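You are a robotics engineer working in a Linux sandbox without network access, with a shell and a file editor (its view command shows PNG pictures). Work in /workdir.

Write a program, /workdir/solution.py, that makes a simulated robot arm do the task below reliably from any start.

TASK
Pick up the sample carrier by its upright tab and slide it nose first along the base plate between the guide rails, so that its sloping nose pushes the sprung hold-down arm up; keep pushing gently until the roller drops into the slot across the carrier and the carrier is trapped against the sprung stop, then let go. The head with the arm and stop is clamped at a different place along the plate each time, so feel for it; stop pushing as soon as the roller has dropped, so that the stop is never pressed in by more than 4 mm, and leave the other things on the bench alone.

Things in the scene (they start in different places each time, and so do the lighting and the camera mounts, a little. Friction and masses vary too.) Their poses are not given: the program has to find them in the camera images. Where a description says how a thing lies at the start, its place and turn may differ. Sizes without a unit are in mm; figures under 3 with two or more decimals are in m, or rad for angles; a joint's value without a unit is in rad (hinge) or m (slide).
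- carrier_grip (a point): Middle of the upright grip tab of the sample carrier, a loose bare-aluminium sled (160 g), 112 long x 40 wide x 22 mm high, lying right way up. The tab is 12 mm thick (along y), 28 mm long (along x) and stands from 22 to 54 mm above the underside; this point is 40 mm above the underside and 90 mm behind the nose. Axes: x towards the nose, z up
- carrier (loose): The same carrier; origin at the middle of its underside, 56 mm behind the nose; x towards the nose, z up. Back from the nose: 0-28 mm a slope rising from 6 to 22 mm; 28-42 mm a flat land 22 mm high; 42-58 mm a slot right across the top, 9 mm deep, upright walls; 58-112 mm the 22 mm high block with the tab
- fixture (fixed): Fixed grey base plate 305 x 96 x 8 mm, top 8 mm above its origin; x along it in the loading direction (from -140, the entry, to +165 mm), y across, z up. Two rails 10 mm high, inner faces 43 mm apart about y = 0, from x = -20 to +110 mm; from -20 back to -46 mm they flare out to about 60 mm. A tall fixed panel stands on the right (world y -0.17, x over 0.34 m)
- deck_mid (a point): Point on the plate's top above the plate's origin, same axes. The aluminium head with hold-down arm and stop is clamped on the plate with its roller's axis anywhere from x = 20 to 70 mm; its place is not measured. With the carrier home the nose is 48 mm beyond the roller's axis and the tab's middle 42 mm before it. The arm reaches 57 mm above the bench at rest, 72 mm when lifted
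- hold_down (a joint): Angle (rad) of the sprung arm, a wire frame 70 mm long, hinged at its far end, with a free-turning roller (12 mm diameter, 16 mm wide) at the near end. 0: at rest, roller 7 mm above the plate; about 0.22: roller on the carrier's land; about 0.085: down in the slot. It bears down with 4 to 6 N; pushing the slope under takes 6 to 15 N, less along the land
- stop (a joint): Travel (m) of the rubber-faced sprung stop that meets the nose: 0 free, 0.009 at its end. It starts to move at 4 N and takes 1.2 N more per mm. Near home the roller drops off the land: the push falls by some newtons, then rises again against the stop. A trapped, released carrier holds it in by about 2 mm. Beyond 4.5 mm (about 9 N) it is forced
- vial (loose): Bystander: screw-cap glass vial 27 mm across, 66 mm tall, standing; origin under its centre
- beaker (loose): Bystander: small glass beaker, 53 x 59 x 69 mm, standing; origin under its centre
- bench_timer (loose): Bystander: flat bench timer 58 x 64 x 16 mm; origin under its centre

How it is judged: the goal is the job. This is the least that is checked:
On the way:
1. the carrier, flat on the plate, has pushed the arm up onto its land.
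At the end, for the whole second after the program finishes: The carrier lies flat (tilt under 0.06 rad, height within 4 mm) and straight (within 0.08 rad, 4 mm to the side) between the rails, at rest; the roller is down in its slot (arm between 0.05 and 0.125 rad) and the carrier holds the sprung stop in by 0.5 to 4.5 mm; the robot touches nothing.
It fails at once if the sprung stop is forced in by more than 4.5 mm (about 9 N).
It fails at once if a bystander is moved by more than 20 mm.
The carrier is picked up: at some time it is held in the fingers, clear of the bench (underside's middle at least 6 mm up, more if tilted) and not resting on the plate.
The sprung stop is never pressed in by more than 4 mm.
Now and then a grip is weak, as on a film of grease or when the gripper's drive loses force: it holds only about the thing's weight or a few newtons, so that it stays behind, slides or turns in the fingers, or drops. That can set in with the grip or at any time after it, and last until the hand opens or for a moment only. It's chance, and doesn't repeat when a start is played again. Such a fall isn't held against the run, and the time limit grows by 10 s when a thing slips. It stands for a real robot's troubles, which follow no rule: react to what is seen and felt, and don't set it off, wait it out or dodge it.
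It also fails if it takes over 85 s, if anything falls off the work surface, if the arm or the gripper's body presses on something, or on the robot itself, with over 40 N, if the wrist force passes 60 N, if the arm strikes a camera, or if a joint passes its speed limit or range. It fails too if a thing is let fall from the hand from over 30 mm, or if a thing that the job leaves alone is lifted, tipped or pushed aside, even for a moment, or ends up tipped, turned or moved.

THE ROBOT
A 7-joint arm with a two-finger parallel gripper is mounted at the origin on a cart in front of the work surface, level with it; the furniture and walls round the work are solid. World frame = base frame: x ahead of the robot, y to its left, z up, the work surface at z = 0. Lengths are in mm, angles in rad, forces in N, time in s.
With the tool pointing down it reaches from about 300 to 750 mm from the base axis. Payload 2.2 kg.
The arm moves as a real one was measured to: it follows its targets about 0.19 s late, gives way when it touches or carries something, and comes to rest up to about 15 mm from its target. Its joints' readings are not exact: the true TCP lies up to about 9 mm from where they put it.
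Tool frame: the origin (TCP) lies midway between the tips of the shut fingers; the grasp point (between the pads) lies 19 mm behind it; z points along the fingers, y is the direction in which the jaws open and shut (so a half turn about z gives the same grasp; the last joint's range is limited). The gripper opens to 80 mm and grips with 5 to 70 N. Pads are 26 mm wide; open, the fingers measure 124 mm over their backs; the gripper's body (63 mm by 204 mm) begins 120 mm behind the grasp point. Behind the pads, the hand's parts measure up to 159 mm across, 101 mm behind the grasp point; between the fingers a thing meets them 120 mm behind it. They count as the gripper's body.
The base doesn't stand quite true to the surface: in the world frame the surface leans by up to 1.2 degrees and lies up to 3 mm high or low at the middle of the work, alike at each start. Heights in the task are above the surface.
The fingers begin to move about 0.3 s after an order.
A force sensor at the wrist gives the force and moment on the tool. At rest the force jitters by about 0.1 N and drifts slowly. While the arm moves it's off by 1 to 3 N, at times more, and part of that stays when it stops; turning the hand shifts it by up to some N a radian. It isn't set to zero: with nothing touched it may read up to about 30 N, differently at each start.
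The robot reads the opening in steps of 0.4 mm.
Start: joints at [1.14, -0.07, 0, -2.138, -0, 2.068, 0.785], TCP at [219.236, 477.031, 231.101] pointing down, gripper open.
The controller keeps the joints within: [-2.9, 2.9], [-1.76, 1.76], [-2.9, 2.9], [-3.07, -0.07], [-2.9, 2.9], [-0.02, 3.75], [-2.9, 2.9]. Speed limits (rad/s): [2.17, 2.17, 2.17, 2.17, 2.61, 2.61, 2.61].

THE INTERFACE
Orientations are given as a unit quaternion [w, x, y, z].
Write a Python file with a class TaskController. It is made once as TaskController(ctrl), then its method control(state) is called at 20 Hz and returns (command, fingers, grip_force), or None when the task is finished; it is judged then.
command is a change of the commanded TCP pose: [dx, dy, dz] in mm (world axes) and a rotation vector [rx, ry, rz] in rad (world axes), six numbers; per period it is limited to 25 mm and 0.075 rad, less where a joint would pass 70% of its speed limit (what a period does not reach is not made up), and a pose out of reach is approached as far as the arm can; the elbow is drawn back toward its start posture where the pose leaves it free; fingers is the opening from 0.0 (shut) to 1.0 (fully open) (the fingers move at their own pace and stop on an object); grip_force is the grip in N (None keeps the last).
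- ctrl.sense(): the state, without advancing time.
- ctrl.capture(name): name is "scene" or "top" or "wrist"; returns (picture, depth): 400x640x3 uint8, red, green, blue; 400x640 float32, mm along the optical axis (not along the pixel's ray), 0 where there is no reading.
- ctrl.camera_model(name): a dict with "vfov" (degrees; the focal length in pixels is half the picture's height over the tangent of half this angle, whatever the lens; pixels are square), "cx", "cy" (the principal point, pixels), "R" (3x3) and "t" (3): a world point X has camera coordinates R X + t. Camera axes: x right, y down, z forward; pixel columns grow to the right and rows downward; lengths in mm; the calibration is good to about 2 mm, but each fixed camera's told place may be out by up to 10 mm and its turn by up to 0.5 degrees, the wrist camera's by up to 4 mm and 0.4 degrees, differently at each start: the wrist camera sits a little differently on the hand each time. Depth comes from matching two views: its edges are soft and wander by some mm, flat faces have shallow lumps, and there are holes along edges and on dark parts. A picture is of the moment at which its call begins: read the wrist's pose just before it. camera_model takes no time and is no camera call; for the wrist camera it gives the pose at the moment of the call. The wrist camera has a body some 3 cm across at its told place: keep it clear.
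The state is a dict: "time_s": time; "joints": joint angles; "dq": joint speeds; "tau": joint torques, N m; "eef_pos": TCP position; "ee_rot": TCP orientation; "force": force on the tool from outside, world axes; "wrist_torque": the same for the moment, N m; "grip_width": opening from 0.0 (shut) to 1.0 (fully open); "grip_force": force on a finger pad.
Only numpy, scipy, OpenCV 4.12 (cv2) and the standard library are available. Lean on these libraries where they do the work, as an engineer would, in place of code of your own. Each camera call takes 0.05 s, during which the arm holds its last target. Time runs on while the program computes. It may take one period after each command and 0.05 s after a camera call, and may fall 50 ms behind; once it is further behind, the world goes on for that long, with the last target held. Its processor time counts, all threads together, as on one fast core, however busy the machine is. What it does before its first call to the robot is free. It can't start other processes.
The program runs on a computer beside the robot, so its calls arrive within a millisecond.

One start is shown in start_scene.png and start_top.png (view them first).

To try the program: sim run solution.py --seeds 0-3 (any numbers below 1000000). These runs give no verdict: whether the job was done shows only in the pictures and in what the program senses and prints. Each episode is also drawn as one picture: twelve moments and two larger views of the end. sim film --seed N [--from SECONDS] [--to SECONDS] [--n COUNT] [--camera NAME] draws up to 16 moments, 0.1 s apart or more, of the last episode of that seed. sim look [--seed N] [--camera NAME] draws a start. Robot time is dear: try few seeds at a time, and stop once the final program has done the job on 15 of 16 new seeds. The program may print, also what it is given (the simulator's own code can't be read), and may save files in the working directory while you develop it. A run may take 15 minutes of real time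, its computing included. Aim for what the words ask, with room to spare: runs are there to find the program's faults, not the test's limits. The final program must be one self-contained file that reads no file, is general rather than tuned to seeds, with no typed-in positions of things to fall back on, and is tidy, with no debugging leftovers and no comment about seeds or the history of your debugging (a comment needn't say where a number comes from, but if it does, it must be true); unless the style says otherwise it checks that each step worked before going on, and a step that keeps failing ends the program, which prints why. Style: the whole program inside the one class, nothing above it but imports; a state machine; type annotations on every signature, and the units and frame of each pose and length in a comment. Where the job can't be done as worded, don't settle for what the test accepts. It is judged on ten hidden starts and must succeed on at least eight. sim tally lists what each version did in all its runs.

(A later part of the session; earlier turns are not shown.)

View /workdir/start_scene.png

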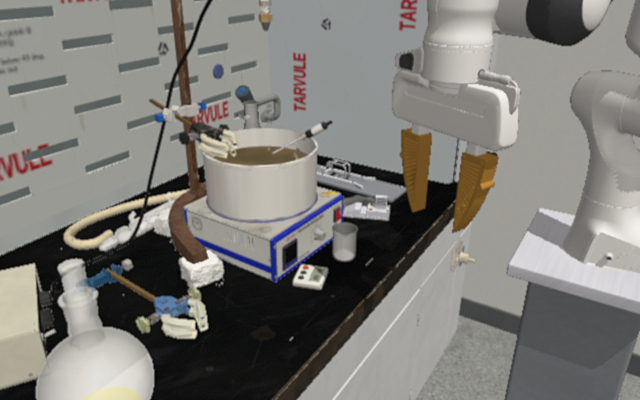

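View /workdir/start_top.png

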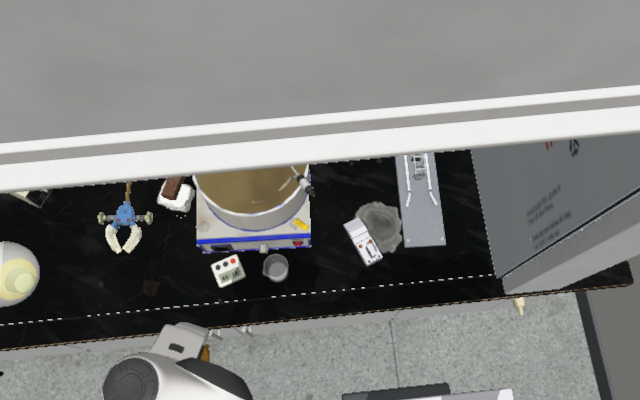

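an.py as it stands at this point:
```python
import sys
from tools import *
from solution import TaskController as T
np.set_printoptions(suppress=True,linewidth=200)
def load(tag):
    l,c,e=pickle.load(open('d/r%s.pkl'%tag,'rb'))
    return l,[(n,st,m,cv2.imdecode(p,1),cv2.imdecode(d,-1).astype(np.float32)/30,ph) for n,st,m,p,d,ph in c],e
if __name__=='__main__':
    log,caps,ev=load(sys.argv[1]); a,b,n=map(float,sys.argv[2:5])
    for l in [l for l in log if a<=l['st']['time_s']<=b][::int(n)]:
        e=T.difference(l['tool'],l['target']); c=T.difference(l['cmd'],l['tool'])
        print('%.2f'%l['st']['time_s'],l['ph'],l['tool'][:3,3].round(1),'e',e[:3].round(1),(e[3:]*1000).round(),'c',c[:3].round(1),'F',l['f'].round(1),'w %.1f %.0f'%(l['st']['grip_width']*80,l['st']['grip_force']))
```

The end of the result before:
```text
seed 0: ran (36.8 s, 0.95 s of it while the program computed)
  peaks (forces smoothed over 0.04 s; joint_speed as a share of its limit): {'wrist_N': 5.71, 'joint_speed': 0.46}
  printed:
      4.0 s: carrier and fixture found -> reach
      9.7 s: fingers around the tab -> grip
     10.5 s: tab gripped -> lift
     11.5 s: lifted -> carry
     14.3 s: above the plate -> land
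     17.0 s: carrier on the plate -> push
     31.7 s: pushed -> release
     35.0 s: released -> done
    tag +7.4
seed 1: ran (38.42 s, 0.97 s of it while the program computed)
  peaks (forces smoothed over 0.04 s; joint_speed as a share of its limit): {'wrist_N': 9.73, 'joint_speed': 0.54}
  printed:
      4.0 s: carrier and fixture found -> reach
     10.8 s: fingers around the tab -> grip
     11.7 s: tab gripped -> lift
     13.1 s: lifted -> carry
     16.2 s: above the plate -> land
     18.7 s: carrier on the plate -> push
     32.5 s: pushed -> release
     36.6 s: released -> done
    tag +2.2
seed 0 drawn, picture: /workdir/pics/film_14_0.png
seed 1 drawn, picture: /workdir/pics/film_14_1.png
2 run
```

```bash
cd /workdir; cat > push.py <<'E'
from an import *
def chart(series,x0,x1,y0,y1,w=900,h=400,dx=10,dy=2):
    I=np.full((h,w,3),255,np.uint8); X=lambda x:(np.asarray(x)-x0)/(x1-x0)*w; Y=lambda y:(y1-np.asarray(y))/(y1-y0)*h
    for x in np.arange(x0,x1,dx): cv2.line(I,(int(X(x)),0),(int(X(x)),h),(220,220,220)); cv2.putText(I,'%g'%x,(int(X(x)),h-3),0,.35,0)
    for y in np.arange(y0,y1,dy): cv2.line(I,(0,int(Y(y))),(w,int(Y(y))),(220,220,220) if y else (120,120,120)); cv2.putText(I,'%g'%y,(0,int(Y(y))),0,.35,0)
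    for x,y,c in series:
        P=np.c_[X(x),Y(y)].astype(np.int32); cv2.polylines(I,[P],False,c,1,cv2.LINE_AA)
        for p in P: cv2.circle(I,tuple(map(int,p)),1,c,-1)
    return I
if __name__=='__main__':
  rows=[]
  for tag in sys.argv[1:]:
    log,caps,ev=load(tag); e=[e for e in ev if e['n']=='push'][-1]; D=e['deck']
    L=[l for l in log if l['ph']=='push' and l['st']['time_s']>=e['t']]
    s=np.array([l['nose'][0] for l in L])-e['roller']; F=np.array([l['f']@D[:3,:3] for l in L]); t=np.array([l['st']['time_s'] for l in L])
    ori=np.array([T.difference(T.inverse(D)@l['tool']@e['cit'],np.eye(4)) for l in L])
    A=[]
    for n,st,m,p,d,ph in caps:
        if st['time_s']>e['t']:
            c=T(None); c.read(st); c.deck=D; P=c.back_project(m,d); x,y,z=c.into(D,P).T
            k=(x>e['roller']+6)&(x<e['roller']+30)&(abs(y)<17)&(z>38)&(z<72); C=c.fit_carrier(P,c.tool@e['cit'] if ph=='push' else C0)
            if ph=='push' and C is not None: C0=C
            sv=T.apply(T.inverse(D)@C,np.array([56.,0,0]))[0]-e['roller'] if C is not None else -99
            A.append((T.apply(T.inverse(D)@c.tool@e['cit'],np.array([56.,0,0]))[0]-e['roller'],np.percentile(z[k],80) if k.any() else 0,k.sum(),sv,st['time_s'],*(T.difference(T.inverse(D)@C,np.eye(4))[1:] if C is not None else [0]*5)))
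    A=np.array(A); print(tag,'roller',round(e['roller'],1),'rest',round(e['rest'],1)); print(A[-4:].round(3))
    a=chart([(s,-F[:,0],(0,0,255)),(s,F[:,1],(0,160,0)),(s,F[:,2],(255,0,0)),(A[:,0],A[:,1]-e['rest'],(0,0,0))],-30,56,-6,18,dx=4,h=360,w=1000)
    cv2.putText(a,tag,(40,15),0,.5,0)
    b=chart([(t,s/4,(0,0,0)),(t,ori[:,3]*200,(255,0,0)),(t,ori[:,4]*200,(0,0,255)),(t,ori[:,5]*200,(0,160,0)),(t,ori[:,1],(200,0,200)),(t,ori[:,2],(0,180,200))],int(t[0]),int(t[-1])+1,-8,14,dx=1,h=360,w=700)
    rows.append(np.hstack([a,b]))
  cv2.imwrite('a.png',np.vstack(rows))
E
python3 push.py +7.4 +2.2;  python3 an.py +2.2 31 37 2
```

View /workdir/a.png

View /workdir/pics/film_14_1.png

```text
+7.4 roller 54.2 rest 46.3
[[ 46.537  59.527 543.     46.088  31.317  -1.229   0.668  -0.009  -0.003  -0.002]
 [ 47.349  59.592 540.     46.992  31.567  -1.404   0.738  -0.012  -0.001  -0.002]
 [ 49.594  59.242 514.     49.346  31.867  -1.285   0.676  -0.007   0.     -0.002]
 [ 52.567  58.088 217.     50.784  34.967  -3.524   0.911  -0.012  -0.004  -0.009]]
+2.2 roller 30.8 rest 46.7
[[ 45.651  60.063 519.     45.506  32.283  -0.812   1.028  -0.007  -0.001  -0.03 ]
 [ 48.377  59.179 521.     48.306  32.533  -0.663   0.969  -0.009   0.     -0.026]
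 [ 51.544  52.743 441.     50.957  33.533  -0.967   1.119  -0.008  -0.002  -0.031]
 [ 54.157  51.773 227.     50.309  36.633  -2.881   0.939  -0.005  -0.005  -0.027]]
31.03 push [597.4 -54.3  34.4] e [-0.8 -1.2 -0.6] [ 0.  1. -0.] c [10.1  0.4  0.2] F [-2.3 -0.4  2.9] w 23.7 50
31.18 push [598.  -54.2  34.4] e [-0.6 -1.2 -0.5] [ 0.  0. -0.] c [10.   0.4  0.2] F [-2.3 -0.3  3. ] w 23.7 50
31.28 push [598.3 -54.2  34.4] e [-0.7 -1.2 -0.5] [ 0.  0. -0.] c [10.1  0.4  0.2] F [-2.4 -0.5  3.1] w 23.7 50
31.43 push [598.9 -54.1  34.4] e [-0.5 -1.2 -0.5] [ 0.  0. -0.] c [9.9 0.3 0.2] F [-2.4 -0.5  3.3] w 23.7 50
31.53 push [599.2 -54.   34.4] e [-0.6 -1.2 -0.5] [ 0.  0. -0.] c [10.   0.3  0.2] F [-2.4 -0.5  3. ] w 23.7 50
31.68 push [599.7 -54.   34.4] e [-0.5 -1.2 -0.5] [ 0.  0. -0.] c [9.9 0.3 0.2] F [-2.5 -0.4  2.9] w 23.7 50
31.78 push [600.  -53.9  34.4] e [-0.6 -1.2 -0.5] [ 0.  0. -0.] c [10.   0.3  0.2] F [-2.5 -0.3  3. ] w 23.7 50
31.93 push [600.6 -53.8  34.4] e [-0.4 -1.2 -0.5] [ 0.  0. -0.] c [9.9 0.3 0.2] F [-2.4 -0.3  3. ] w 23.7 50
32.03 push [600.9 -53.7  34.4] e [-0.5 -1.2 -0.5] [ 0.  0. -0.] c [9.9 0.4 0.2] F [-2.5 -0.4  3. ] w 23.7 50
32.18 push [601.4 -53.7  34.4] e [-0.4 -1.2 -0.5] [ 0.  0. -0.] c [9.8 0.3 0.2] F [-2.5 -0.3  3. ] w 23.7 50
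32.28 push [601.8 -53.6  34.4] e [-0.4 -1.2 -0.5] [ 0. -0. -0.] c [9.8 0.3 0.2] F [-2.3 -0.4  2.9] w 23.7 50
32.43 push [602.8 -53.4  34.4] e [ 0.3 -1.1 -0.5] [-0. -1. -0.] c [8.8 0.2 0.1] F [-1.4  0.1  2.3] w 23.7 50
32.53 release [604.4 -53.1  34.4] e [0. 0. 0.] [0. 0. 0.] c [ 7.7 -0.2  0.3] F [ 0.9 -0.1  0.7] w 23.7 50
32.68 release [605.6 -52.9  34.4] e [0. 0. 0.] [0. 0. 0.] c [ 5.9 -0.5  2.1] F [-0.4 -0.2  2. ] w 23.7 50
32.78 release [606.4 -52.8  34.4] e [0. 0. 0.] [0. 0. 0.] c [ 5.7 -0.6  2.8] F [ 1.9  0.2 -0.3] w 23.7 50
32.88 release [607.5 -52.6  34.4] e [0. 0. 0.] [0. 0. 0.] c [ 3.7 -1.3  4.5] F [-0.8 -0.6  1.3] w 23.7 50
32.98 release [607.5 -52.6  34.4] e [0. 0. 0.] [0. 0. 0.] c [ 3.1 -1.8  5.9] F [-0.8 -0.7  1.7] w 23.7 50
33.08 release [607.5 -52.6  34.4] e [0. 0. 0.] [0. 0. 0.] c [ 2.5 -2.3  7.2] F [-0.9 -0.6  1.6] w 23.7 50
33.18 release [607.5 -52.6  34.4] e [0. 0. 0.] [0. 0. 0.] c [ 1.9 -2.9  8.3] F [-0.7 -0.7  1.3] w 23.7 50
33.28 release [607.5 -52.6  34.5] e [0. 0. 0.] [0. 0. 0.] c [ 1.4 -3.4  9. ] F [-0.6 -0.6  0.9] w 23.7 50
33.38 release [607.5 -52.6  34.5] e [0. 0. 0.] [0. 0. 0.] c [ 0.9 -3.9  9.7] F [-0.6 -0.6  0.8] w 23.7 50
33.48 release [607.5 -52.6  34.5] e [0. 0. 0.] [0. 0. 0.] c [ 0.5 -4.5 10.2] F [-0.5 -0.7  0.7] w 23.7 50
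33.63 release [607.5 -52.6  34.5] e [0. 0. 0.] [0. 0. 0.] c [ 0.5 -4.4 10.2] F [-0.4 -0.8  0.5] w 23.7 50
33.73 release [607.5 -52.6  34.5] e [0. 0. 0.] [0. 0. 0.] c [ 0.5 -4.4 10.2] F [-0.5 -0.7  0.5] w 23.7 50
33.83 release [607.5 -52.6  34.5] e [0. 0. 0.] [0. 0. 0.] c [ 0.5 -4.4 10.2] F [-0.4 -0.6  0.5] w 23.7 50
33.93 release [607.5 -52.6  34.5] e [0. 0. 0.] [0. 0. 0.] c [ 0.5 -4.5 10.2] F [-0.7 -0.7  1. ] w 26.2 12
34.03 release [608.3 -52.7  35.3] e [0. 0. 0.] [0. 0. 0.] c [-0.3 -4.4  9.4] F [ 0.1 -0.5  1.4] w 34.5 0
34.13 release [609.7 -52.8  36.7] e [0. 0. 0.] [0. 0. 0.] c [-1.7 -4.3  8. ] F [ 0.1 -0.4  1.7] w 40.8 0
34.23 release [610.4 -52.8  37.7] e [0. 0. 0.] [0. 0. 0.] c [-2.4 -4.2  7.1] F [ 0.  -0.3  2. ] w 41.9 0
34.33 release [610.6 -52.9  37.9] e [0. 0. 0.] [0. 0. 0.] c [-2.6 -4.2  6.8] F [-0.  -0.2  1.8] w 41.9 0
34.43 release [610.6 -52.9  37.9] e [ 0.   0.  -0.4] [ 0. -0.  0.] c [-2.6 -4.2  7.3] F [ 0.1 -0.2  1.8] w 41.9 0
34.53 release [610.5 -52.9  37.9] e [-0.  -0.  -1.6] [0. 0. 0.] c [-2.6 -4.2  8.5] F [ 0.  -0.1  1.8] w 41.9 0
34.63 release [610.6 -52.9  37.9] e [ 0.  -0.  -3.4] [-0. -0.  0.] c [-2.6 -4.2 10.4] F [-0.1 -0.1  2. ] w 41.9 0
34.73 release [610.8 -52.9  38.4] e [ 0.2 -0.1 -5.3] [-0. -1.  0.] c [-2.9 -4.1 12.7] F [-0.  -0.3  1.6] w 41.9 0
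34.83 release [610.8 -52.9  39.7] e [ 0.3 -0.2 -7.1] [-0. -1.  0.] c [-3.1 -4.  14.9] F [ 0.1 -0.3  1.4] w 41.9 0
34.93 release [610.9 -52.9  42. ] e [ 0.4 -0.2 -8.2] [ 0. -0.  0.] c [-3.2 -3.9 16.5] F [ 0.1 -0.6  1.7] w 41.9 0
35.03 release [611.  -52.9  45.2] e [ 0.5 -0.3 -8.7] [ 0. -0. -0.] c [-3.5 -3.8 17.3] F [ 0.2 -0.5  1.5] w 41.9 0
35.13 release [611.1 -52.8  49.1] e [ 0.5 -0.3 -8.9] [ 0. -0. -0.] c [-3.7 -3.7 17.6] F [ 0.2 -0.2  1.8] w 41.9 0
35.23 release [611.1 -52.8  53.4] e [ 0.5 -0.4 -8.9] [ 0. -0. -0.] c [-3.8 -3.6 17.6] F [-0.3 -0.2  1.7] w 41.9 0
35.33 release [611.  -52.8  57.7] e [ 0.5 -0.4 -8.9] [ 0. -0. -0.] c [-3.8 -3.5 17.6] F [ 0.2 -0.3  1.6] w 41.9 0
35.43 release [610.9 -52.8  62.1] e [ 0.3 -0.5 -9. ] [ 0. -0. -0.] c [-3.7 -3.3 17.7] F [0.2 0.2 2.1] w 41.9 0
35.53 release [610.7 -52.7  66.5] e [ 0.2 -0.5 -9. ] [ 1. -0. -0.] c [-3.6 -3.2 17.8] F [ 0.5 -0.4  1.7] w 41.9 0
35.63 release [610.7 -52.7  70.9] e [ 0.1 -0.6 -8.9] [ 1.  0. -0.] c [-3.5 -3.1 17.7] F [ 0.6 -0.4  1.6] w 41.9 0
35.73 release [610.6 -52.7  75.3] e [ 0.1 -0.6 -8.5] [ 1.  0. -0.] c [-3.5 -2.9 17.3] F [ 0.1 -0.3  1.7] w 41.9 0
35.83 release [610.6 -52.6  79.7] e [ 0.1 -0.7 -7.9] [ 1.  0. -0.] c [-3.5 -2.8 16.7] F [0.1 0.2 1.6] w 41.9 0
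35.93 release [610.6 -52.6  83.9] e [ 0.1 -0.7 -7.1] [ 1. -0. -0.] c [-3.5 -2.6 15.8] F [ 0.2 -0.1  2. ] w 41.9 0
36.03 release [610.6 -52.6  87.9] e [ 0.  -0.7 -6.1] [ 1. -0. -0.] c [-3.5 -2.4 14.8] F [-0.1 -0.   1.6] w 41.9 0
36.13 release [610.5 -52.6  91.4] e [-0.  -0.8 -5. ] [ 1. -0. -0.] c [-3.4 -2.2 13.6] F [ 0.2 -0.2  1.7] w 41.9 0
36.23 release [610.5 -52.6  94.5] e [-0.1 -0.8 -3.8] [ 1. -0. -0.] c [-3.4 -2.1 12.2] F [ 0.2 -0.1  1.7] w 41.9 0
36.33 release [610.4 -52.5  97.1] e [-0.1 -0.8 -2.4] [ 1. -0. -0.] c [-3.3 -1.9 10.6] F [ 0.1 -0.3  1.6] w 41.9 0
36.43 release [610.4 -52.5  99. ] e [-0.1 -0.8 -0.9] [ 1. -0. -0.] c [-3.2 -1.8  8.9] F [ 0.2 -0.5  1.8] w 41.9 0
36.53 release [610.4 -52.5 100.3] e [-0.2 -0.7  0.4] [ 1. -0. -0.] c [-3.2 -1.6  7.5] F [ 0.1 -0.1  1.6] w 41.9 0
36.63 done [610.4 -52.5 100.8] e [-0.2 -0.7  0.9] [ 1. -0. -0.] c [-3.1 -1.5  6.8] F [ 0.1 -0.1  1.7] w 41.9 0
```

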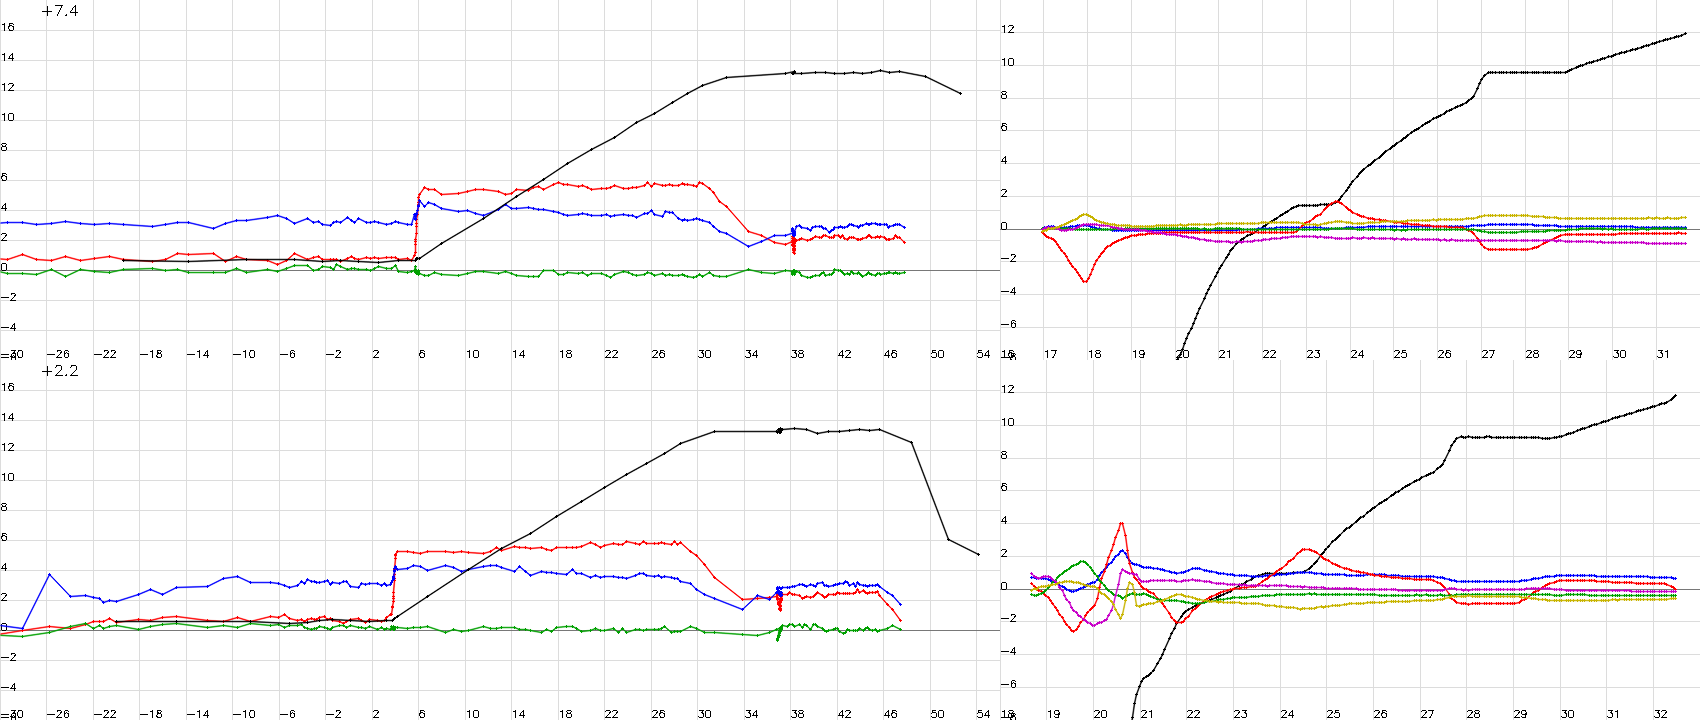

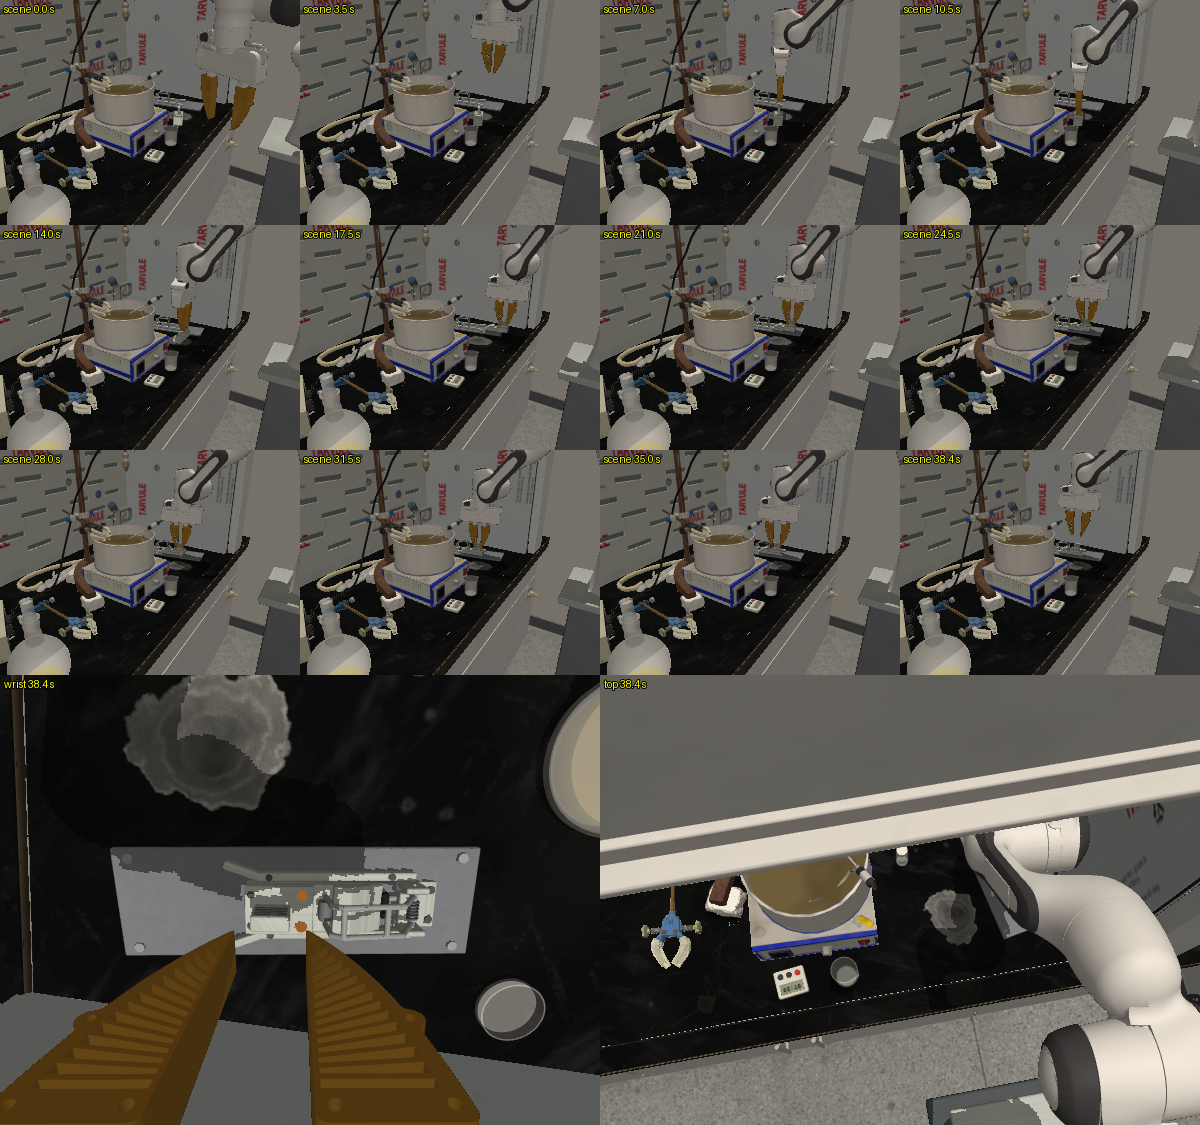

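```bash
cd /workdir; python3 an.py +2.2 18.5 21.6 2; cat > probe2.py <<'E'
import numpy as np, cv2
class TaskController:
    def __init__(s, ctrl): s.c=ctrl
    def control(s, st):
        m=s.c.camera_model('top'); p,d=s.c.capture('top'); f=200/np.tan(np.radians(m['vfov'])/2)
        v,u=np.mgrid[:400,:640]; W=(np.stack([(u-m['cx'])/f*d,(v-m['cy'])/f*d,d],-1)-m['t'])@m['R']
        k=(d>0)&(W[...,2]>100)&(W[...,2]<300)&(W[...,1]<-100)&(W[...,0]>420); dy=np.median(W[k][:,1])+170
        x,y=np.meshgrid(np.arange(720,360,-2.),np.arange(360,-200,-2.)+dy,indexing='ij')
        X=np.stack([x,y,x*0+10],-1)@m['R'].T+m['t']
        I=cv2.remap(p,(X[...,0]/X[...,2]*f+m['cx']).astype('f4'),(X[...,1]/X[...,2]*f+m['cy']).astype('f4'),1)
        cv2.imwrite('d/t%+.3f.png'%st['force'][0],I[...,::-1]); print('TAG %+.3f'%st['force'][0])
E
sim run probe2.py --seeds 8-37 > o.txt; python3 - <<'E'
import re,cv2,numpy as np
s=open('o.txt').read(); L=re.findall(r'seed (\d+): ran.*?TAG (\S+)',s,re.S); I=[]
for n,t in L:
    a=cv2.imread('d/t%s.png'%t); cv2.putText(a,n,(5,20),0,.7,(0,255,255),2); I.append(a)
cv2.imwrite('a.png',np.vstack([np.hstack(I[i:i+6]) for i in range(0,30,6)]))
E
```

View /workdir/a.png

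```text
18.53 land [474.  -75.3  37.9] e [-1.3  0.9  3.3] [ 3.  2. -2.] c [10.2 -2.4 -2.4] F [-0.1 -0.1  0.5] w 25.1 25
18.63 land [474.2 -75.3  36.4] e [-1.1  0.9  2.9] [ 3.  3. -2.] c [10.2 -2.5 -2.1] F [ 0.3 -0.1  0.1] w 25.1 25
18.73 push [474.9 -75.4  35.9] e [-2.  -0.5  0.1] [ 0. -1. -0.] c [11.3 -0.9  0.8] F [ 0.1 -0.5  1.1] w 25.1 25
18.83 push [475.6 -75.4  35.9] e [-3.8 -0.9  0.2] [ 0. -2.  0.] c [13.  -0.5  0.4] F [-0.1 -0.1  0.2] w 25.1 25
18.93 push [476.8 -75.1  35.9] e [-5.  -1.1  0.2] [ 0. -3.  1.] c [14.2 -0.4  0. ] F [-0.  -0.4  0.4] w 25.1 25
19.03 push [479.1 -74.7  35.9] e [-5.2 -1.2  0.2] [ 0. -4.  2.] c [14.5 -0.4 -0.3] F [-0.4 -0.2  0.8] w 25.1 25
19.13 push [482.  -74.4  35.9] e [-4.8 -1.3  0.2] [-0. -6.  4.] c [14.1 -0.3 -0.7] F [-0.4 -0.5  1. ] w 25.1 25
19.23 push [485.2 -74.2  35.9] e [-4.1 -1.5  0.2] [-0. -8.  5.] c [13.  -0.2 -0.9] F [ 0.1 -0.4  1.5] w 25.1 25
19.33 push [488.4 -74.   35.9] e [-3.2 -1.8  0.2] [ -1. -11.   7.] c [11.7 -0.  -1.1] F [-0.4 -0.3  2. ] w 25.1 25
19.43 push [491.6 -74.   35.9] e [-2.5 -2.2  0.2] [ -1. -13.   8.] c [10.4  0.2 -1.3] F [-0.4 -0.1  2.1] w 25.1 25
19.53 push [494.7 -74.   35.8] e [-1.9 -2.6  0.1] [ -2. -15.   9.] c [ 9.2  0.5 -1.3] F [-0.4 -0.4  2.4] w 25.1 25
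19.63 push [497.1 -73.9  35.7] e [-2.  -3.   0.1] [ -2. -14.  10.] c [ 8.8  0.7 -1.3] F [-0.7 -0.2  2.6] w 25.1 25
19.73 push [499.1 -73.8  35.7] e [-2.4 -3.3  0.1] [ -1. -12.  10.] c [ 8.8  1.  -1.4] F [-0.7 -0.3  2.4] w 25.1 25
19.83 push [501.2 -73.7  35.7] e [-2.8 -3.7  0.1] [ -1. -10.  10.] c [ 8.9  1.2 -1.4] F [-0.3 -0.3  2.4] w 25.1 25
19.93 push [503.5 -73.5  35.7] e [-3.  -3.9  0.1] [-0. -8.  9.] c [ 8.9  1.3 -1.5] F [-0.6 -0.3  2.4] w 25.1 25
20.03 push [505.8 -73.1  35.7] e [-3.1 -4.   0.1] [-0. -7.  7.] c [ 8.7  1.4 -1.6] F [-0.8 -0.2  2.7] w 25.1 25
20.13 push [506.4 -72.8  35.5] e [-5.  -4.1 -0. ] [ 1. -1.  5.] c [11.1  1.6 -1.4] F [-2.6 -0.4  3.5] w 25.1 25
20.23 push [506.4 -72.7  35.5] e [-7.4 -4.4 -0.1] [2. 4. 3.] c [14.7  2.1 -1.2] F [-3.5 -0.3  3.9] w 25.1 25
20.33 push [506.5 -72.3  35.4] e [-9.8 -4.5 -0.1] [2. 8. 1.] c [18.6  2.5 -1. ] F [-4.7 -0.6  4.1] w 25.1 25
20.43 push [506.7 -71.6  35.1] e [-12.1  -4.2  -0.4] [ 3. 13.  0.] c [23.   2.7 -0.6] F [-5.7 -0.3  4.1] w 25.1 25
20.53 push [507.  -70.4  34.6] e [-14.2  -3.4  -0.9] [ 4. 17. -0.] c [27.6  2.5  0.1] F [-7.  -0.1  4.6] w 25.1 25
20.63 push [508.1 -69.3  34.7] e [-15.6  -2.7  -0.8] [ 5. 20. -1.] c [31.5  2.3  0. ] F [-1.9 -1.   0.4] w 23.7 50
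20.73 push [516.9 -67.8  35.9] e [-9.2 -1.8  0.5] [ 4. 11. -0.] c [25.   1.2 -1.6] F [ 0.1 -0.1  0.4] w 23.7 50
20.83 push [525.9 -66.2  35.9] e [-2.7 -0.6  0.5] [4. 4. 0.] c [16.6 -0.3 -2. ] F [ 0.5 -0.2  0.4] w 23.7 50
20.93 push [531.3 -65.3  34.5] e [ 0.3 -0.1 -0.9] [4. 2. 0.] c [11.9 -1.1 -0.7] F [-0.2 -0.2  3.7] w 23.7 50
21.03 push [534.4 -65.2  34.5] e [ 0.9 -0.4 -0.9] [ 3. -0.  0.] c [ 9.9 -1.1 -0.8] F [-0.4  0.4  2.3] w 23.7 50
21.13 push [535.5 -64.9  34.5] e [-0.4 -0.6 -0.9] [ 3. -1.  0.] c [10.5 -1.  -1. ] F [-0.6  0.2  2.1] w 23.7 50
21.23 push [536.4 -64.7  34.5] e [-2.1 -0.9 -0.9] [ 3. -2. -0.] c [11.8 -0.7 -1.2] F [-0.8  0.1  2. ] w 23.7 50
21.38 push [538.8 -64.2  34.5] e [-2.1 -0.8 -0.8] [ 3. -4. -1.] c [11.8 -0.8 -1.4] F [-0.7 -0.1  2.3] w 23.7 50
21.48 push [540.8 -63.9  34.5] e [-2.6 -0.9 -0.8] [ 3. -6. -2.] c [12.1 -0.7 -1.5] F [-0.9  0.3  2.4] w 23.7 50
```

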